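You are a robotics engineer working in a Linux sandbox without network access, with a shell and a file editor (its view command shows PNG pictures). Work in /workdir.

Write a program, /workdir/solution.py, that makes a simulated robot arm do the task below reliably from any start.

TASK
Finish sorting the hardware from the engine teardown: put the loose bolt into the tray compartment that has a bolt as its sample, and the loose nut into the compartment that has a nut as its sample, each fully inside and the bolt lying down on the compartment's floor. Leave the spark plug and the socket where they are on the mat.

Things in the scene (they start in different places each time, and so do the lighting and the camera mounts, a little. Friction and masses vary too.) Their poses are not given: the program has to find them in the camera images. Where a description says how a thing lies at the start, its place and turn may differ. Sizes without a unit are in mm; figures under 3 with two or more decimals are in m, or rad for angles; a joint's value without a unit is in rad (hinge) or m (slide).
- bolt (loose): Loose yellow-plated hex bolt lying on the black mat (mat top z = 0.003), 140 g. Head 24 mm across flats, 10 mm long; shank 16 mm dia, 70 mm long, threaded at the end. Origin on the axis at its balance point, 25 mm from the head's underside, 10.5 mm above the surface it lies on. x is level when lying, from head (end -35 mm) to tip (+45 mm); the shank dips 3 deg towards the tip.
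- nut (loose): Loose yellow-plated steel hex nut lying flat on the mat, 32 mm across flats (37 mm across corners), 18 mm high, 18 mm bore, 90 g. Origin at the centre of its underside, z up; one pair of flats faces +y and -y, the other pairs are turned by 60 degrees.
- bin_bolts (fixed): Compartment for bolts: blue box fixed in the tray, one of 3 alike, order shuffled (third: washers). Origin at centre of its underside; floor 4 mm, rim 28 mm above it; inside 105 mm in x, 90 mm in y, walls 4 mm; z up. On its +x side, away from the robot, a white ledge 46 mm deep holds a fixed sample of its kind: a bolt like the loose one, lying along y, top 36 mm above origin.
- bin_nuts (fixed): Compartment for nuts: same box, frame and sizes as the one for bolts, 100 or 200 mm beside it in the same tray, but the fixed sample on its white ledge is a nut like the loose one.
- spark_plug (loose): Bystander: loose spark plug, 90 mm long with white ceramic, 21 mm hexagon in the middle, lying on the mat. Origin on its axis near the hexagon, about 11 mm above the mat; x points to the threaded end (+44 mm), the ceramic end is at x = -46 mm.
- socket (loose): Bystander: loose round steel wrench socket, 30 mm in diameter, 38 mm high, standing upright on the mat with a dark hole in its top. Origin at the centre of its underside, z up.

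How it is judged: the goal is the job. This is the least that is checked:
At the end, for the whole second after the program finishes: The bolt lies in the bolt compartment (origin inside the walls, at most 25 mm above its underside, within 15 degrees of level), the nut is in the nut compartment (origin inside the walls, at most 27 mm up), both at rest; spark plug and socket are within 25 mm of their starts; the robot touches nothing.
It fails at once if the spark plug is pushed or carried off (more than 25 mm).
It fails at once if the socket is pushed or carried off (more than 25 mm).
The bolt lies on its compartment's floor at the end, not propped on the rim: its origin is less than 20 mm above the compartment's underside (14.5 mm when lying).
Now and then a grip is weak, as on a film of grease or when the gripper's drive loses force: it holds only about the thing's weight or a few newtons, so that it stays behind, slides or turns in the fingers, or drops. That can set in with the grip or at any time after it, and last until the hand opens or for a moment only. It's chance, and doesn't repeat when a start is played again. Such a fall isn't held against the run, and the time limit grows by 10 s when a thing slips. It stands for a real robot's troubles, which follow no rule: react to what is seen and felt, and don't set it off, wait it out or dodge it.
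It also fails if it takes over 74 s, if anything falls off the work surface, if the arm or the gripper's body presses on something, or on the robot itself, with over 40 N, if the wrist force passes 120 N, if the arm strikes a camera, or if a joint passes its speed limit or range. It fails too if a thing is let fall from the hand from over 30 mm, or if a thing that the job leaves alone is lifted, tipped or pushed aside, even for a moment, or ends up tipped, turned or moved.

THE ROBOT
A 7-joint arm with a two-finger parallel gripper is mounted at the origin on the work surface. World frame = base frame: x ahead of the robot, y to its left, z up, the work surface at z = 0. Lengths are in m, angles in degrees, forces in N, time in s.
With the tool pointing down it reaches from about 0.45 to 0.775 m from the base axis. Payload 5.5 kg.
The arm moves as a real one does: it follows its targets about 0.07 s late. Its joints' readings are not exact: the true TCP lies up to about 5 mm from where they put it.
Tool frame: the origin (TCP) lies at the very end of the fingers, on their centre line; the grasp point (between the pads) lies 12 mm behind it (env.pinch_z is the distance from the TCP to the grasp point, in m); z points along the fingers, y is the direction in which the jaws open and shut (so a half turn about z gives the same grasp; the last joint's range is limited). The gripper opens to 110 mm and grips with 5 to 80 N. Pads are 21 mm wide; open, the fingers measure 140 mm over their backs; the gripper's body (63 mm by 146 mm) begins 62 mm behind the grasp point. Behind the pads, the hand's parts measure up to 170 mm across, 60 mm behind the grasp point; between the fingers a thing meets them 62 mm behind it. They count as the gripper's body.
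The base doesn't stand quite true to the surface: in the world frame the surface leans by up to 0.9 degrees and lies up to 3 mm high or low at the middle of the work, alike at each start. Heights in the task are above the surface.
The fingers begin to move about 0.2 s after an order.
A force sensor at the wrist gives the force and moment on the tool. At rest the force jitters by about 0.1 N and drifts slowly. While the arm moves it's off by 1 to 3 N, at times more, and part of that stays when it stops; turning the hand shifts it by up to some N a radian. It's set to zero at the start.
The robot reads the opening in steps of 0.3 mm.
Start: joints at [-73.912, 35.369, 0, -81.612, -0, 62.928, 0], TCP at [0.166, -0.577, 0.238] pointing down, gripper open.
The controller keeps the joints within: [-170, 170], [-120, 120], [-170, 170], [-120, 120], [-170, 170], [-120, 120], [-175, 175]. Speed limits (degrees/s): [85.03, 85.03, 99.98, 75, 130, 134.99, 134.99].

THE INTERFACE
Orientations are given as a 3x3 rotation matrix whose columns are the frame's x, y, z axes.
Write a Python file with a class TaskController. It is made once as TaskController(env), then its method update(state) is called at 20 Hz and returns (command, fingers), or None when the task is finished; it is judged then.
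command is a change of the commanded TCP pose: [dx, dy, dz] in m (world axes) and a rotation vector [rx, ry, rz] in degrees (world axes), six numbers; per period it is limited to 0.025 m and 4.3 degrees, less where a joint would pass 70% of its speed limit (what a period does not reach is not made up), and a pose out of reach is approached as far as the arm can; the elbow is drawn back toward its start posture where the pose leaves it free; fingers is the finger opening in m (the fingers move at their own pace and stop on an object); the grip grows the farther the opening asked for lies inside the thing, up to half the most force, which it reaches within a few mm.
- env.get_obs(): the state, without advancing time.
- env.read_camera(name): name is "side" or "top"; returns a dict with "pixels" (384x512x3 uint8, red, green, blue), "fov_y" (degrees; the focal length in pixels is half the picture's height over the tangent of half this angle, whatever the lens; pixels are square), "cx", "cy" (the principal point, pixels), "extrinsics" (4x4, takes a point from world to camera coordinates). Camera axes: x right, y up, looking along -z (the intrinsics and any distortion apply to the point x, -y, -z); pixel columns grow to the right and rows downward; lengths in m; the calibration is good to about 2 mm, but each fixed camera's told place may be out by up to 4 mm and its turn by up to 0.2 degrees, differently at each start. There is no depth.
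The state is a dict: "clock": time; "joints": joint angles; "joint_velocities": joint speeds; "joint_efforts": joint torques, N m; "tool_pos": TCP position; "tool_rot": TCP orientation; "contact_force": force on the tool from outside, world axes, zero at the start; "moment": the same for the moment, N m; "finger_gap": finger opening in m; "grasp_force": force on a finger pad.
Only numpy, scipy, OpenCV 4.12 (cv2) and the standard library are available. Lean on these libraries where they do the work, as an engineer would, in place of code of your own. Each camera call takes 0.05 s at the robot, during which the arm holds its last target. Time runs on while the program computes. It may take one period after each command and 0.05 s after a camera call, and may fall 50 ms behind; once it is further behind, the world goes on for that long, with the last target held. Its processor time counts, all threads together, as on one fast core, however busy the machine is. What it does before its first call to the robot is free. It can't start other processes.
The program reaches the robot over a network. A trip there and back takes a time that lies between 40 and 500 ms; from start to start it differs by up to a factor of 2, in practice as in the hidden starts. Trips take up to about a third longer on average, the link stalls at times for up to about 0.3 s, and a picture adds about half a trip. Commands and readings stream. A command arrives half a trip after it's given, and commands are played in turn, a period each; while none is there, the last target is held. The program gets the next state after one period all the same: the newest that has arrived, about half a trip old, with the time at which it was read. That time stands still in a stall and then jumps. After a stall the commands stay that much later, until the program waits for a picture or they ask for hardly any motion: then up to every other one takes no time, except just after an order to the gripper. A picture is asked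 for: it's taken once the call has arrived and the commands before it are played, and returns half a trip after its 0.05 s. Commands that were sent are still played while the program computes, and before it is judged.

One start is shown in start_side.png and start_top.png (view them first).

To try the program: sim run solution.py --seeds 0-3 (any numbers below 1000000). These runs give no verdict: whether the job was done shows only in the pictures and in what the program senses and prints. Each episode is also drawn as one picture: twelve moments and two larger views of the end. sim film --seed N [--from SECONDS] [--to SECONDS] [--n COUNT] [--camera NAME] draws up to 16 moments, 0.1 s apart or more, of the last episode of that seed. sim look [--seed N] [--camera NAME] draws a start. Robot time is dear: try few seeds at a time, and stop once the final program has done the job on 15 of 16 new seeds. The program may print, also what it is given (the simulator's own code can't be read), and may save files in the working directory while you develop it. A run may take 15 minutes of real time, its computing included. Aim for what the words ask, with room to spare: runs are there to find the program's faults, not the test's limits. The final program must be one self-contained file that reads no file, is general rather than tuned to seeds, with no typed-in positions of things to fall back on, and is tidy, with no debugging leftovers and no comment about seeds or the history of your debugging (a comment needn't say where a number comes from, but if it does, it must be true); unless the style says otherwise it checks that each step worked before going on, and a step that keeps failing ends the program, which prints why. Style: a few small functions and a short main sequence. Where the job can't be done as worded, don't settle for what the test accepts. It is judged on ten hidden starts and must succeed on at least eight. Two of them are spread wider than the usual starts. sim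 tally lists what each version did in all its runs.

View /workdir/start_side.png

View /workdir/start_top.png

```bash
cd /workdir; ls -la; sim --help; sim run --help; sim look --help; sim film --help; nproc; python3 -c "import cv2,scipy;print(cv2.__version__,scipy.__version__)"
```

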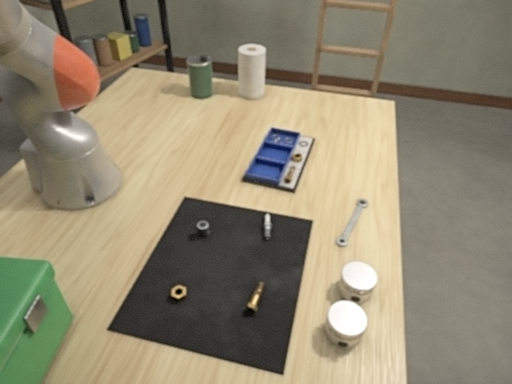

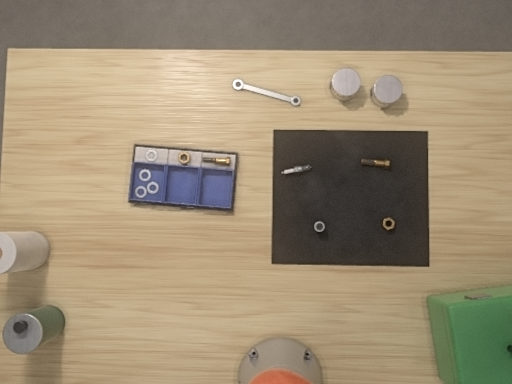

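```text
total 484
drwxr-xr-x  3 agent agent   4096 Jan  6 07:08 .
drwxr-xr-x 23 root  root    4096 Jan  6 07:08 ..
drwxr-xr-x  2 agent agent   4096 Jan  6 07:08 pics
-rw-r--r--  1 agent agent 252705 Jan  1  1970 start_side.png
-rw-r--r--  1 agent agent 225655 Jan  1  1970 start_top.png
usage: sim [-h] {run,look,film,tally} ...

positional arguments:
  {run,look,film,tally}

options:
  -h, --help            show this help message and exit
usage: sim run [-h] [--seeds SEEDS] [--film] program

positional arguments:
  program

options:
  -h, --help     show this help message and exit
  --seeds SEEDS
  --film
usage: sim look [-h] [--seed SEED] [--camera CAMERA]

options:
  -h, --help       show this help message and exit
  --seed SEED
  --camera CAMERA
usage: sim film [-h] [--seed SEED] [--from START] [--to STOP] [--n N]
                [--camera CAMERA]

options:
  -h, --help       show this help message and exit
  --seed SEED
  --from START
  --to STOP
  --n N
  --camera CAMERA
4
4.12.0 1.16.1
```

```bash
cd /workdir; mkdir -p d; cat > probe.py <<'E'
import numpy as np, cv2, pickle, time, os
class TaskController:
    def __init__(s, env):
        s.env=env; s.n=0
        print(env.pinch_z, [a for a in dir(env) if not a.startswith('_')])
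    def update(s, st):
        np.set_printoptions(precision=4,suppress=True)
        print(st)
        out={}
        for c in ('top','side'):
            out[c]=s.env.read_camera(c)
            print({k:v for k,v in out[c].items() if k!='pixels'}, s.env.get_obs()['clock'])
        k=len(os.listdir('/workdir/d'))
        pickle.dump(out,open(f'/workdir/d/p{k}.pkl','wb'))
        return None
E
sim run probe.py --seeds 0; ls d pics; sim look --seed 1; sim look --seed 1 --camera top; sim tally
```

```text
seed 0: ran (1.73 s)
  peaks (forces smoothed over 0.04 s; joint_speed as a share of its limit): {'wrist_N': 0.03, 'joint_speed': 0.0}
  printed:
    0.0125 ['Unreachable', 'get_obs', 'pinch_z', 'read_camera']
    {'clock': 0.0, 'joints': array([-73.9117,  35.3686,   0.0003, -81.612 ,  -0.    ,  62.9275,
             0.0002]), 'joint_velocities': array([-0.1541, -0.0716, -0.1112, -0.0038,  0.0763,  0.2437,  0.0192]), 'joint_efforts': array([ -0.3179, -60.1428,  -0.5923,  24.7763,  -0.6393,  -0.0228,
             0.0156]), 'tool_pos': array([ 0.1663, -0.5765,  0.2375]), 'tool_rot': array([[-0.2771,  0.9608,  0.0004],
           [ 0.9608,  0.2771, -0.0015],
           [-0.0016,  0.    , -1.    ]]), 'contact_force': array([0., 0., 0.]), 'moment': array([-0.0024, -0.0015, -0.0036]), 'grasp_force': 0.0, 'finger_gap': 0.11058000000000001}
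    {'fov_y': 42.67499491669396, 'cx': 256.889866456478, 'cy': 188.29420428589574, 'extrinsics': array([[-0.0059, -1.    , -0.0011,  0.0488],
           [ 0.9968, -0.006 ,  0.0798, -0.5416],
           [-0.0798, -0.0006,  0.9968, -1.3907],
           [ 0.    ,  0.    ,  0.    ,  1.    ]])} 0.15
    {'fov_y': 52.100584243579426, 'cx': 255.90764427156324, 'cy': 185.5295944381184, 'extrinsics': array([[ 0.9682,  0.2499,  0.0136, -0.5377],
           [-0.1725,  0.6272,  0.7595,  0.0316],
           [ 0.1813, -0.7377,  0.6504, -1.2273],
           [ 0.    ,  0.    ,  0.    ,  1.    ]])} 0.3833
1 run
d:
p0.pkl

pics:
picture: /workdir/pics/look_1.png
picture: /workdir/pics/look_2.png
version 1, probe.py: 1 runs, on seeds 0; peak wrist force 0 N, highest fall 0 mm, largest shift of a thing to be left alone 0 mm
The program as it stands hasn't run.
```

View /workdir/pics/look_1.png

View /workdir/pics/look_2.png

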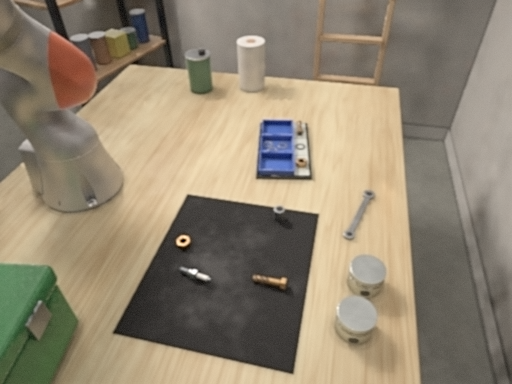

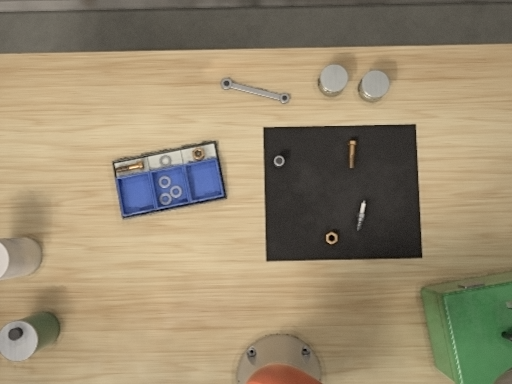

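```bash
cd /workdir; sed -i 's/^        print(st)//; s/^            print({k.*/            print(c, s.env.get_obs()["clock"])/; s/^        print(env.pinch.*//' probe.py; sed -i "s#k=len(os.listdir('/workdir/d'))#k=int(time.time()*1000)%10**8#" probe.py; sim run probe.py --seeds 1-7 | grep -v peaks; ls d; ls pics
```

```text
seed 1: ran (1.62 s)
  printed:
    top 0.1167
    side 0.2833
seed 2: ran (1.73 s)
  printed:
    top 0.2333
    side 0.3917
seed 3: ran (1.69 s)
  printed:
    top 0.1417
    side 0.3333
seed 4: ran (1.76 s)
  printed:
    top 0.1833
    side 0.4
seed 5: ran (1.81 s)
  printed:
    top 0.1167
    side 0.475
seed 6: ran (1.59 s)
  printed:
    top 0.1167
    side 0.2583
seed 7: ran (1.72 s)
  printed:
    top 0.1417
    side 0.3667
7 run
p0.pkl
p19328920.pkl
p19329525.pkl
p19329556.pkl
p19329751.pkl
p19331926.pkl
p19332460.pkl
p19332829.pkl
look_1.png
look_2.png
```

```bash
cd /workdir; cat > v.py <<'E'
import pickle,glob,cv2,numpy as np
np.set_printoptions(precision=4,suppress=True)
fs=sorted(glob.glob('d/p*.pkl'))
D=[pickle.load(open(f,'rb')) for f in fs]
for c in('top','side'):
    ims=[d[c]['pixels'][...,::-1] for d in D]
    for d in D: print(c,d[c]['fov_y'],d[c]['cx'],d[c]['cy'],np.linalg.inv(d[c]['extrinsics'])[:3,3], list(d[c].keys()))
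    cv2.imwrite(f'pics/m_{c}.png',np.vstack([np.hstack(ims[i:i+3]+[np.zeros_like(ims[0])]*(3-len(ims[i:i+3]))) for i in (0,3,6)]))
E
python3 v.py
```

View /workdir/pics/m_top.png

View /workdir/pics/m_side.png

```text
top 42.67499491669396 256.889866456478 188.29420428589574 [0.4292 0.0447 1.4295] ['pixels', 'fov_y', 'cx', 'cy', 'extrinsics']
top 42.67499491669396 256.889866456478 188.29420428589574 [0.4141 0.0545 1.4522] ['pixels', 'fov_y', 'cx', 'cy', 'extrinsics']
top 42.67499491669396 256.889866456478 188.29420428589574 [0.4147 0.0417 1.4564] ['pixels', 'fov_y', 'cx', 'cy', 'extrinsics']
top 42.67499491669396 256.889866456478 188.29420428589574 [0.4237 0.0724 1.4553] ['pixels', 'fov_y', 'cx', 'cy', 'extrinsics']
top 42.67499491669396 256.889866456478 188.29420428589574 [0.437  0.0555 1.4567] ['pixels', 'fov_y', 'cx', 'cy', 'extrinsics']
top 42.67499491669396 256.889866456478 188.29420428589574 [0.423  0.067  1.4436] ['pixels', 'fov_y', 'cx', 'cy', 'extrinsics']
top 42.67499491669396 256.889866456478 188.29420428589574 [0.4511 0.0405 1.4446] ['pixels', 'fov_y', 'cx', 'cy', 'extrinsics']
top 42.67499491669396 256.889866456478 188.29420428589574 [0.4114 0.0462 1.4356] ['pixels', 'fov_y', 'cx', 'cy', 'extrinsics']
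side 52.100584243579426 255.90764427156324 185.5295944381184 [ 0.7485 -0.7909  0.7815] ['pixels', 'fov_y', 'cx', 'cy', 'extrinsics']
side 52.100584243579426 255.90764427156324 185.5295944381184 [ 0.748  -0.7764  0.7957] ['pixels', 'fov_y', 'cx', 'cy', 'extrinsics']
side 52.100584243579426 255.90764427156324 185.5295944381184 [ 0.7636 -0.8029  0.8102] ['pixels', 'fov_y', 'cx', 'cy', 'extrinsics']
side 52.100584243579426 255.90764427156324 185.5295944381184 [ 0.7436 -0.7737  0.8171] ['pixels', 'fov_y', 'cx', 'cy', 'extrinsics']
side 52.100584243579426 255.90764427156324 185.5295944381184 [ 0.7281 -0.7689  0.7812] ['pixels', 'fov_y', 'cx', 'cy', 'extrinsics']
side 52.100584243579426 255.90764427156324 185.5295944381184 [ 0.7321 -0.7795  0.7999] ['pixels', 'fov_y', 'cx', 'cy', 'extrinsics']
side 52.100584243579426 255.90764427156324 185.5295944381184 [ 0.7495 -0.7922  0.7932] ['pixels', 'fov_y', 'cx', 'cy', 'extrinsics']
side 52.100584243579426 255.90764427156324 185.5295944381184 [ 0.7305 -0.7963  0.8006] ['pixels', 'fov_y', 'cx', 'cy', 'extrinsics']
```

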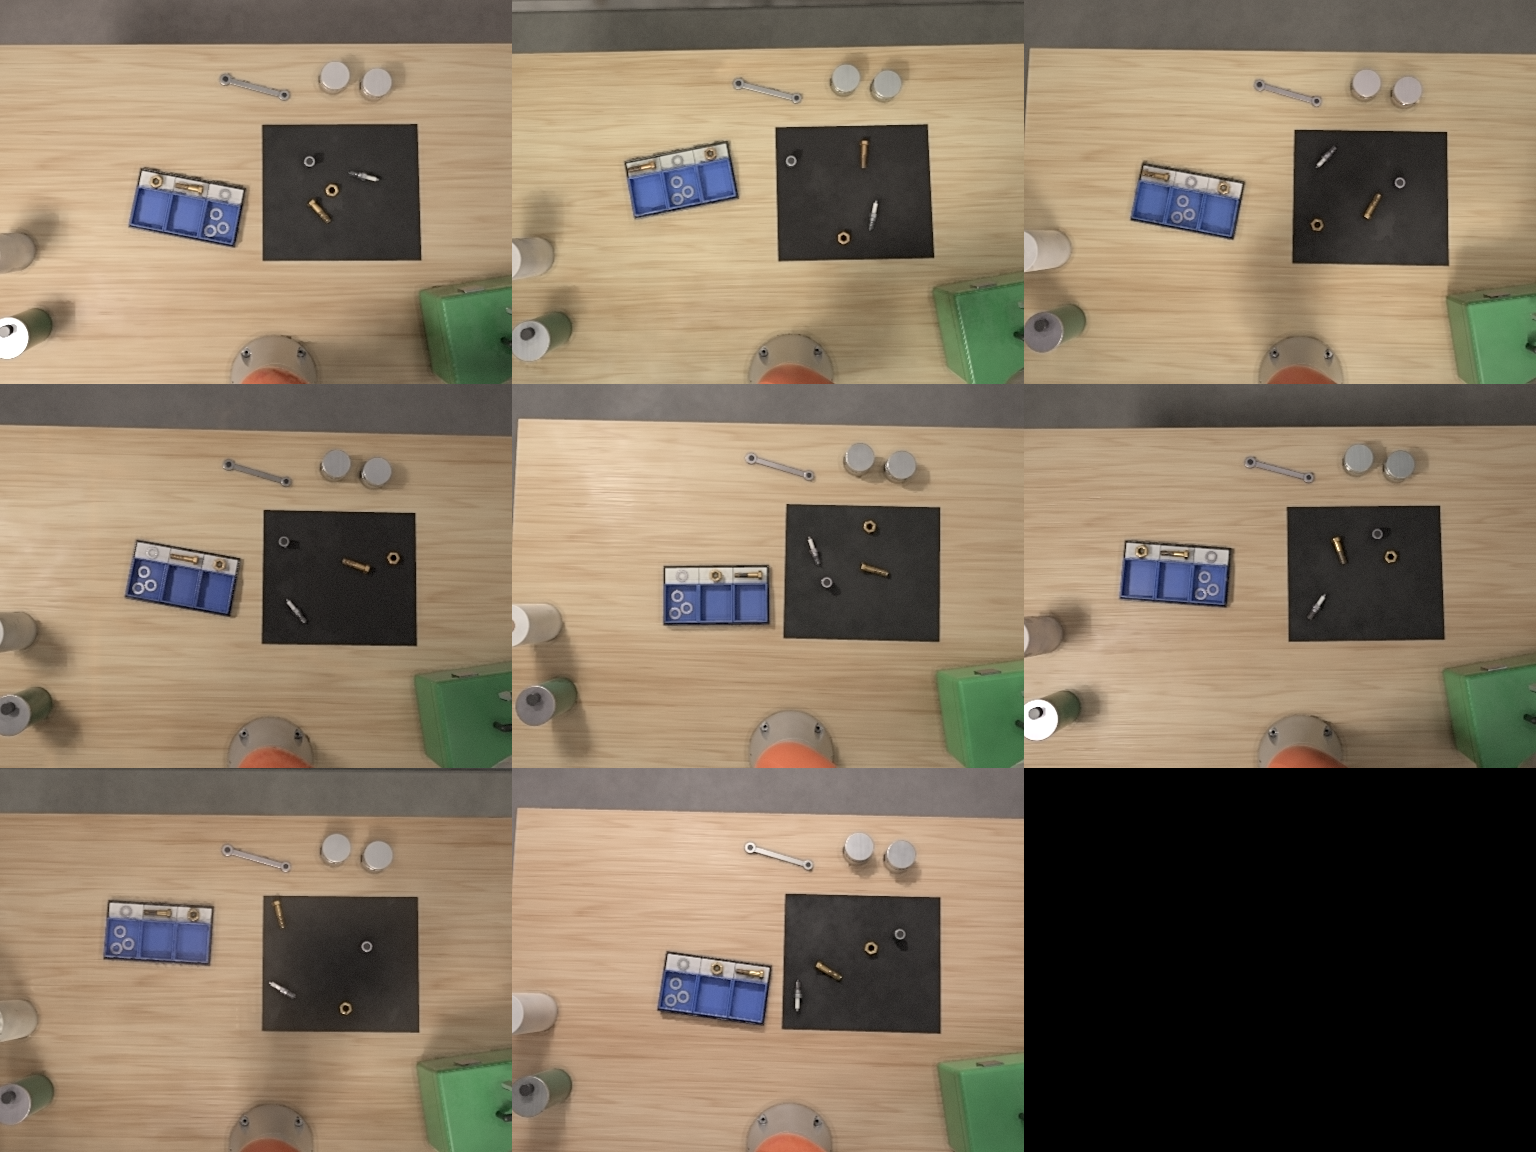

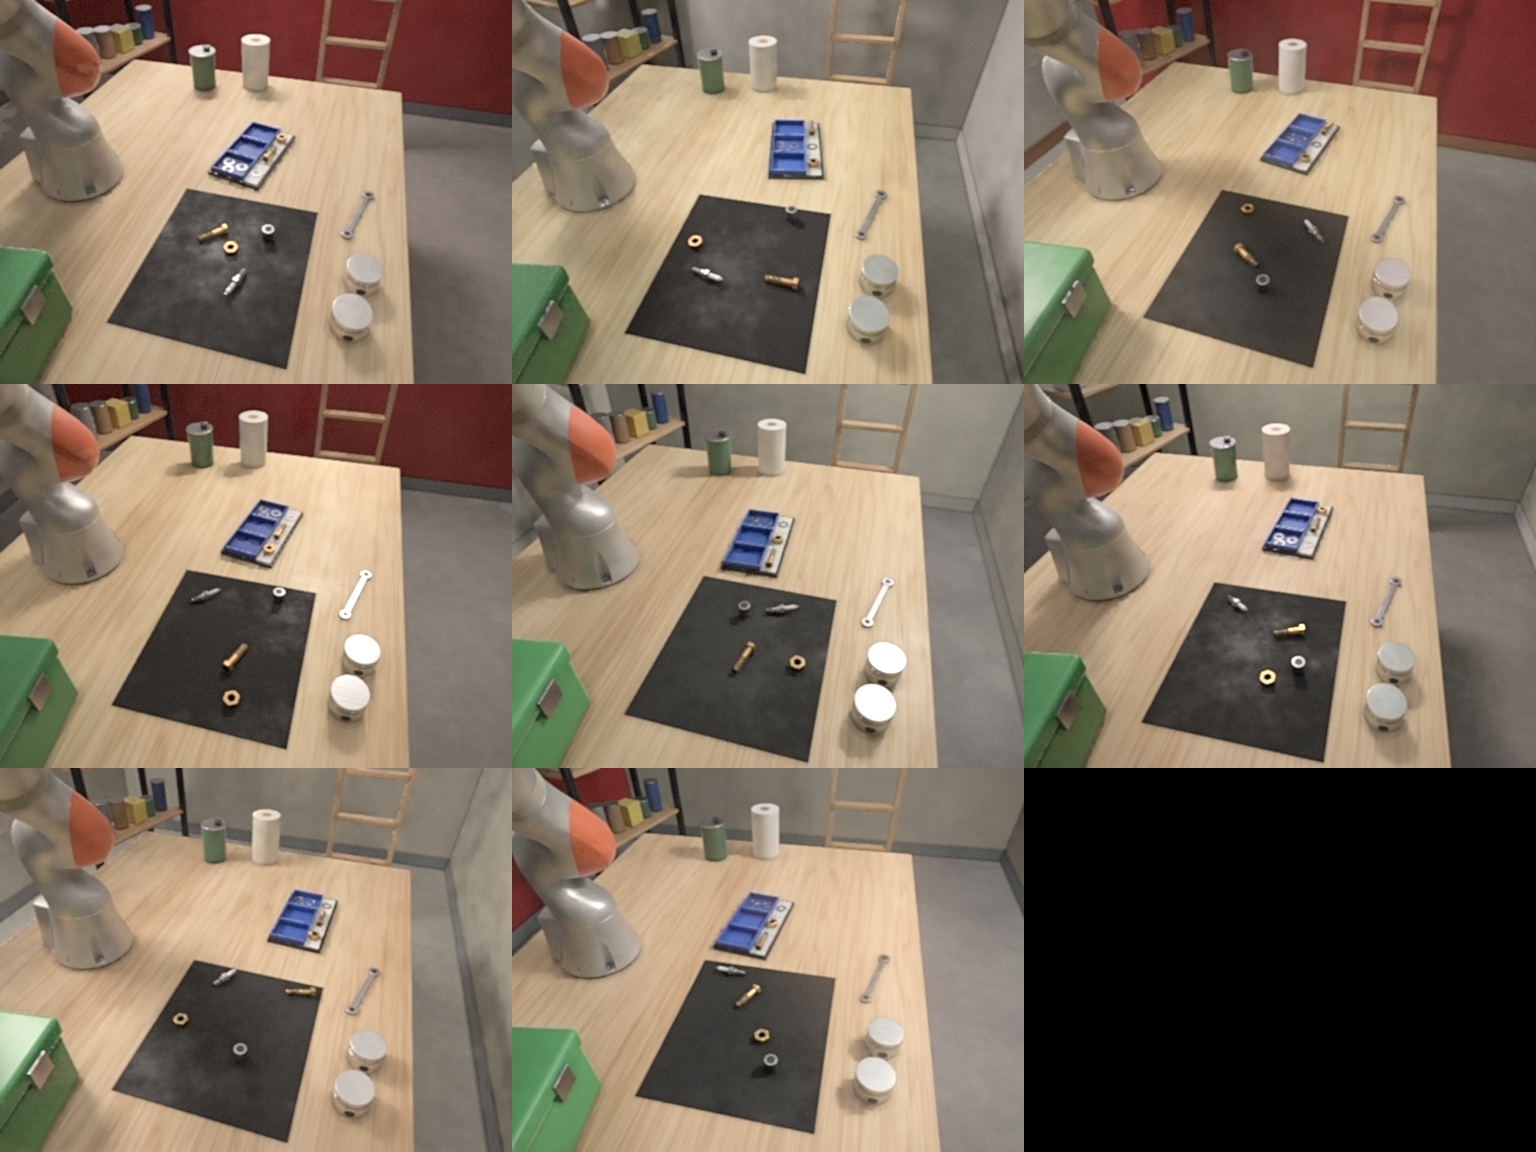

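```bash
cd /workdir; cat > v2.py <<'E'
import pickle,glob,cv2,numpy as np
fs=sorted(glob.glob('d/p*.pkl'))
D=[pickle.load(open(f,'rb')) for f in fs]
def proj(c,P):
    E=c['extrinsics'];q=P@E[:3,:3].T+E[:3,3];f=192/np.tan(np.radians(c['fov_y']/2))
    return np.stack([c['cx']+f*q[...,0]/-q[...,2],c['cy']-f*q[...,1]/-q[...,2]],-1)
def rect(c,z,x0,x1,y0,y1,res):
    X,Y=np.meshgrid(np.arange(x1,x0,-res),np.arange(y1,y0,-res),indexing='ij')
    uv=proj(c,np.stack([X,Y,X*0+z],-1)).astype(np.float32)
    return cv2.remap(c['pixels'][...,::-1],uv[...,0],uv[...,1],cv2.INTER_CUBIC)
if __name__=='__main__':
  cv2.imwrite('pics/r.png',np.vstack([np.hstack([rect(D[i][c],0.012,.38,.84,-.44,.5,.0011) for c in('top','side')]) for i in (0,2,5)]))
E
python3 v2.py
```

View /workdir/pics/r.png

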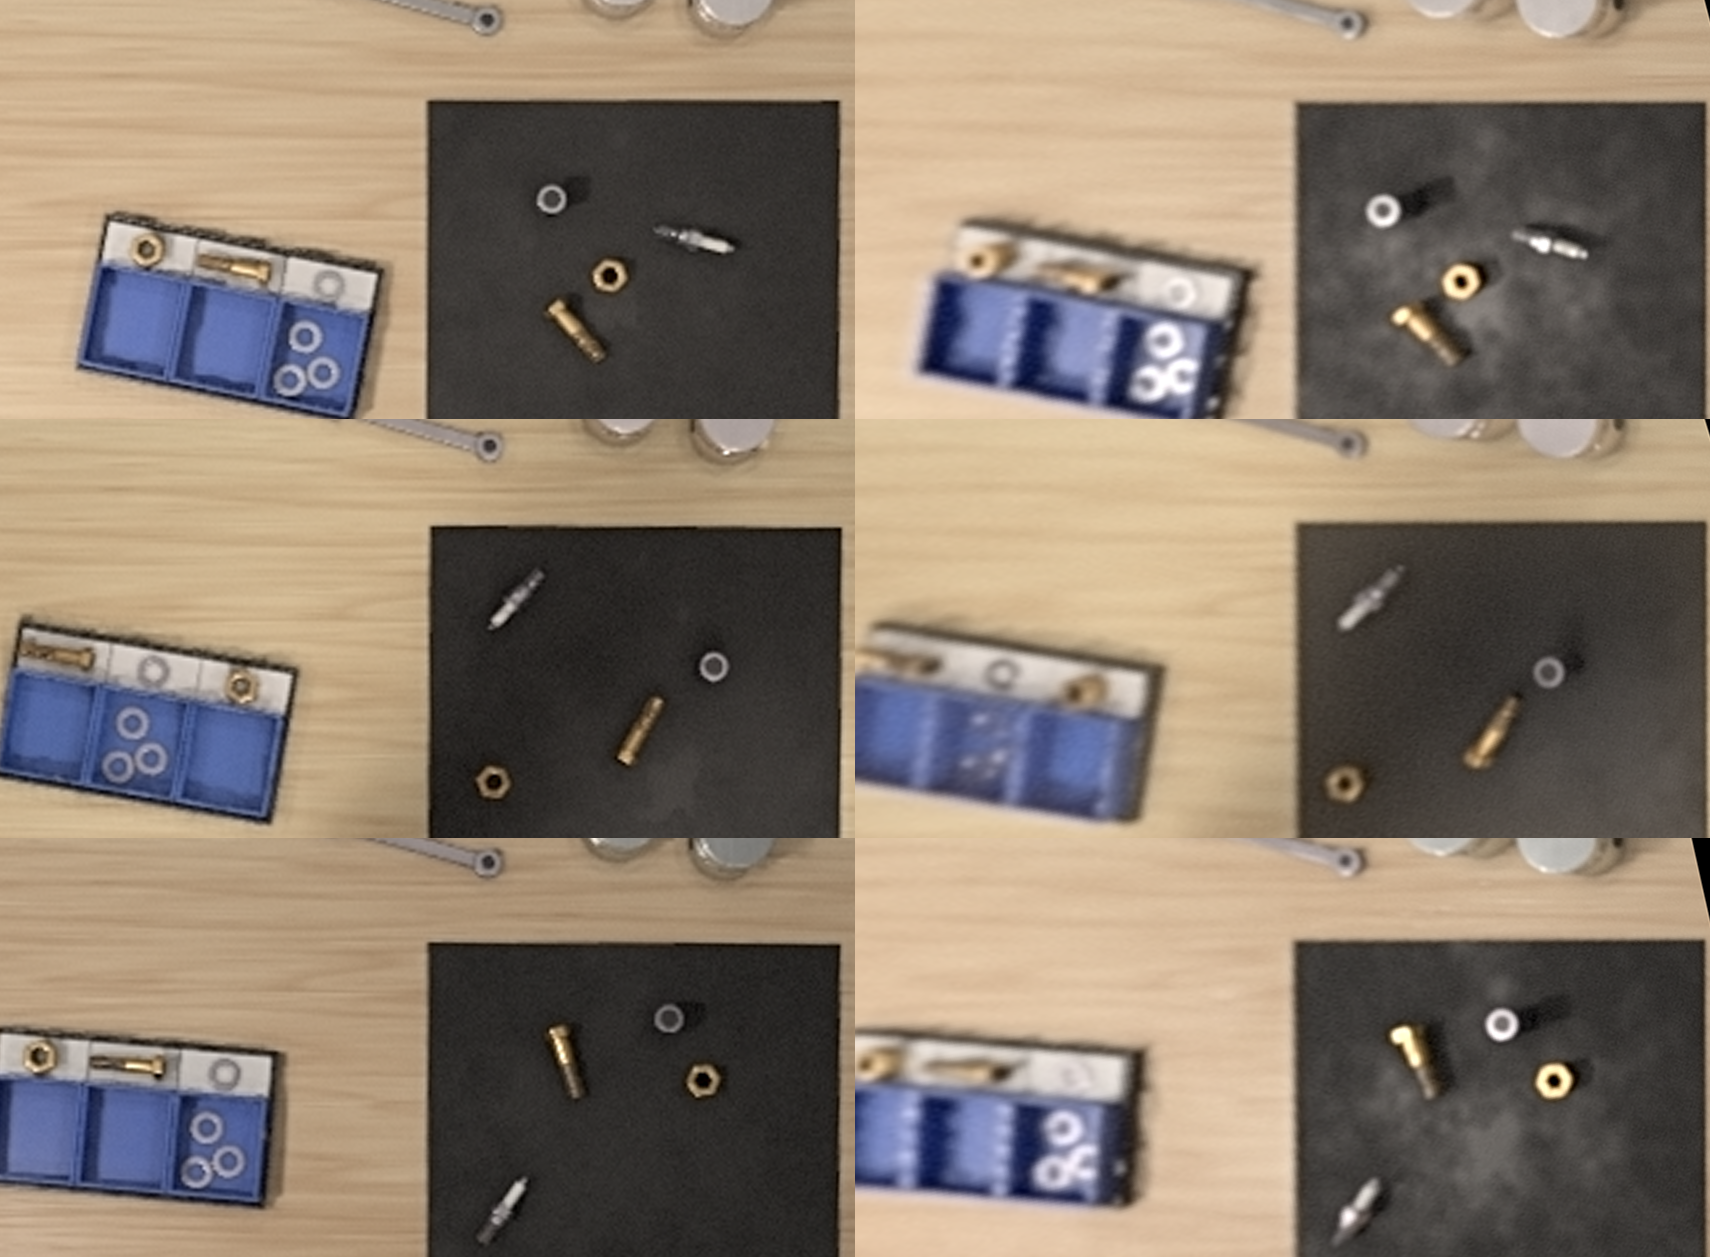

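```bash
cd /workdir; cat > v3.py <<'E'
from v2 import *
rows=[]
for i in (1,2,4,6):
    im=rect(D[i]['top'],0.012,.36,.76,-.44,.5,.0016).astype(np.float32)
    B,G,R=im[...,0],im[...,1],im[...,2]
    a=np.log((R+10)/(B+10))
    f=lambda x:cv2.cvtColor(np.clip(x,0,255).astype(np.uint8),cv2.COLOR_GRAY2BGR)
    rows.append(np.hstack([im.astype(np.uint8),f(a*220),f((R-B)*4)]))
cv2.imwrite('pics/r.png',np.vstack(rows))
np.set_printoptions(linewidth=200)
p=D[5]['top']['pixels'].astype(int)
print(p[150:182,308:324,0]);print((p[...,0]-p[...,2])[150:182,308:324])
E
python3 v3.py
```

View /workdir/pics/r.png

```text
[[ 39  32  42  38  40  37  32  36  38  44  45  35  38  43  45  44]
 [ 36  41  34  44  38  38  38  40  45  38  35  42  39  42  39  41]
 [ 41  39  36  38  41  51  47  32  32  23  28  29  32  46  48  42]
 [ 35  36  53  73  96 105  80  51  34  28  23  30  23  37  50  45]
 [ 34 135 142 142 162 155 109  65  42  19  24  25  29  43  38  38]
 [ 56 223 216 163 159 163 132  81  45  16  24  24  30  39  43  39]
 [ 66 117 188 182 161 158 132  81  30  21  24  31  37  39  43  46]
 [ 64  76 181 207 162 112  91  52  19  25  23  25  34  34  40  42]
 [ 51  54  95 247 228 144 116  73  32  17  13  24  38  38  40  37]
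 [ 28  53  89 242 247 187 132  94  54  19  17  24  35  39  42  39]
 [ 29  28  76 158 255 247 143 111  66  26  16  25  32  43  45  40]
 [ 22  31  59 124 255 255 155 120  83  40  20  21  33  36  45  41]
 [ 32  28  33 100 239 246 188 132  91  49  24  21  21  37  38  45]
 [ 35  28  25  80 157 255 252 142 103  60  22  25  15  34  44  44]
 [ 32  34  26  66 124 255 255 152 114  68  26  10  24  40  43  36]
 [ 38  37  32  31  96 233 247 193 124  73  38  10  23  35  38  43]
 [ 39  36  36  24  80 144 255 233 126  80  45  20  17  20  29  41]
 [ 35  40  36  25  53 101 144 137  97  68  51  30  22  24  20  43]
 [ 40  42  39  29  26  63  96 142 125  75  56  36  12  23  28  32]
 [ 45  43  40  35  31  49  72 136 130  84  63  38  16  15  25  39]
 [ 44  42  48  37  32  44  62 124 127  99  63  40  19  24  23  34]
 [ 49  43  40  41  40  35  52  80 130 117  72  50  23  20  28  37]
 [ 42  43  41  42  42  30  45  70 130 131  92  68  46  28  28  29]
 [ 45  43  41  43  37  35  36  65 110 128  97  66  53  34  17  31]
 [ 48  43  43  47  35  38  30  60  88 131 119  78  52  35  13  27]
 [ 47  44  49  47  42  41  33  51  64 126 128  85  56  40  25  27]
 [ 51  45  43  48  47  46  30  44  58  87 116  98  64  53  32  13]
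 [ 50  48  47  47  48  44  41  37  55  95 136 115  69  61  40  22]
 [ 47  46  46  48  49  47  43  41  56  67 112 111  78  54  40  24]
 [ 49  51  50  43  47  47  39  41  36  48  97  98  71  46  34  34]
 [ 53  49  47  46  48  46  46  39  34  41  46  37  33  43  44  44]
 [ 53  49  44  50  48  41  49  43  44  38  44  31  42  44  44  47]]
[[ 5  5  7  7  8  8  8  7  6  5  5  4  4  4  5  5]
 [ 7  9 11 14 15 14 14 12  8  6  5  4  4  4  4  4]
 [12 16 20 23 25 24 22 17 12  9  6  4  4  4  4  4]
 [19 26 32 36 38 37 31 25 17 11  7  5  4  4  3  4]
 [26 37 44 50 51 47 41 31 22 13  8  5  4  4  3  3]
 [33 45 55 60 61 56 48 37 25 15  9  5  5  4  4  4]
 [35 48 59 66 67 62 52 39 26 16 10  5  4  4  4  4]
 [34 47 59 69 70 66 56 41 19 17 10  6  5  4  4  4]
 [29 42 56 67 72 69 58 44 30 17 11  7  4  4  4  4]
 [24 37 52 65 72 71 63 48 34 19 12  7  5  4  4  4]
 [19 28 45 61 54 73 67 54 38 24 14  7  5  4  4  4]
 [14 25 39 56 27 51 70 58 43 28 17  9  6  4  4  4]
 [12 21 33 50 65 73 72 62 48 32 19 11  6  4  4  4]
 [ 9 16 25 44 61 51 73 65 51 36 22 12  7  4  4  4]
 [ 8 13 24 39 55 21 44 66 54 39 24 10  8  5  4  4]
 [ 7 11 20 31 47 60 66 63 53 40 26 10  9  5  4  4]
 [ 6  9 16 24 39 51 55 57 50 38 27 16 10  5  4  4]
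 [ 5  7 12 20 31 41 47 49 44 35 26 17 10  7  5  3]
 [ 5  6  9 15 23 31 37 39 37 31 25 17 11  7  4  4]
 [ 4  5  7 10 16 23 28 32 32 29 24 19 13  7  5  4]
 [ 4  4  6  8 12 17 22 27 28 28 25 20 15  9  6  4]
 [ 4  4  5  7  9 14 19 23 27 28 26 22 17 11  6  4]
 [ 4  4  4  6  8 12 17 22 26 28 27 23 18 13  8  6]
 [ 4  5  4  5  7 10 15 20 26 28 28 25 20 14 10  6]
 [ 4  4  4  5  6  9 14 20 24 28 29 27 22 16 11  7]
 [ 5  5  5  5  6  8 12 17 23 27 28 27 23 18 13  8]
 [ 4  5  4  5  6  7 11 16 21 25 28 27 23 19 13  9]
 [ 4  4  4  4  6  6 10 13 19 23 26 26 23 18 13  9]
 [ 4  4  5  5  5  6  8 11 15 20 21 22 20 16 13  9]
 [ 4  4  4  4  5  5  6  9 12 15 18 18 16 14 10  7]
 [ 4  4  4  4  4  5  6  7  9 11 13 13 12 10  8  6]
 [ 4  4  4  5  4  5  5  6  7  8  9  9  8  8  6  5]]
```

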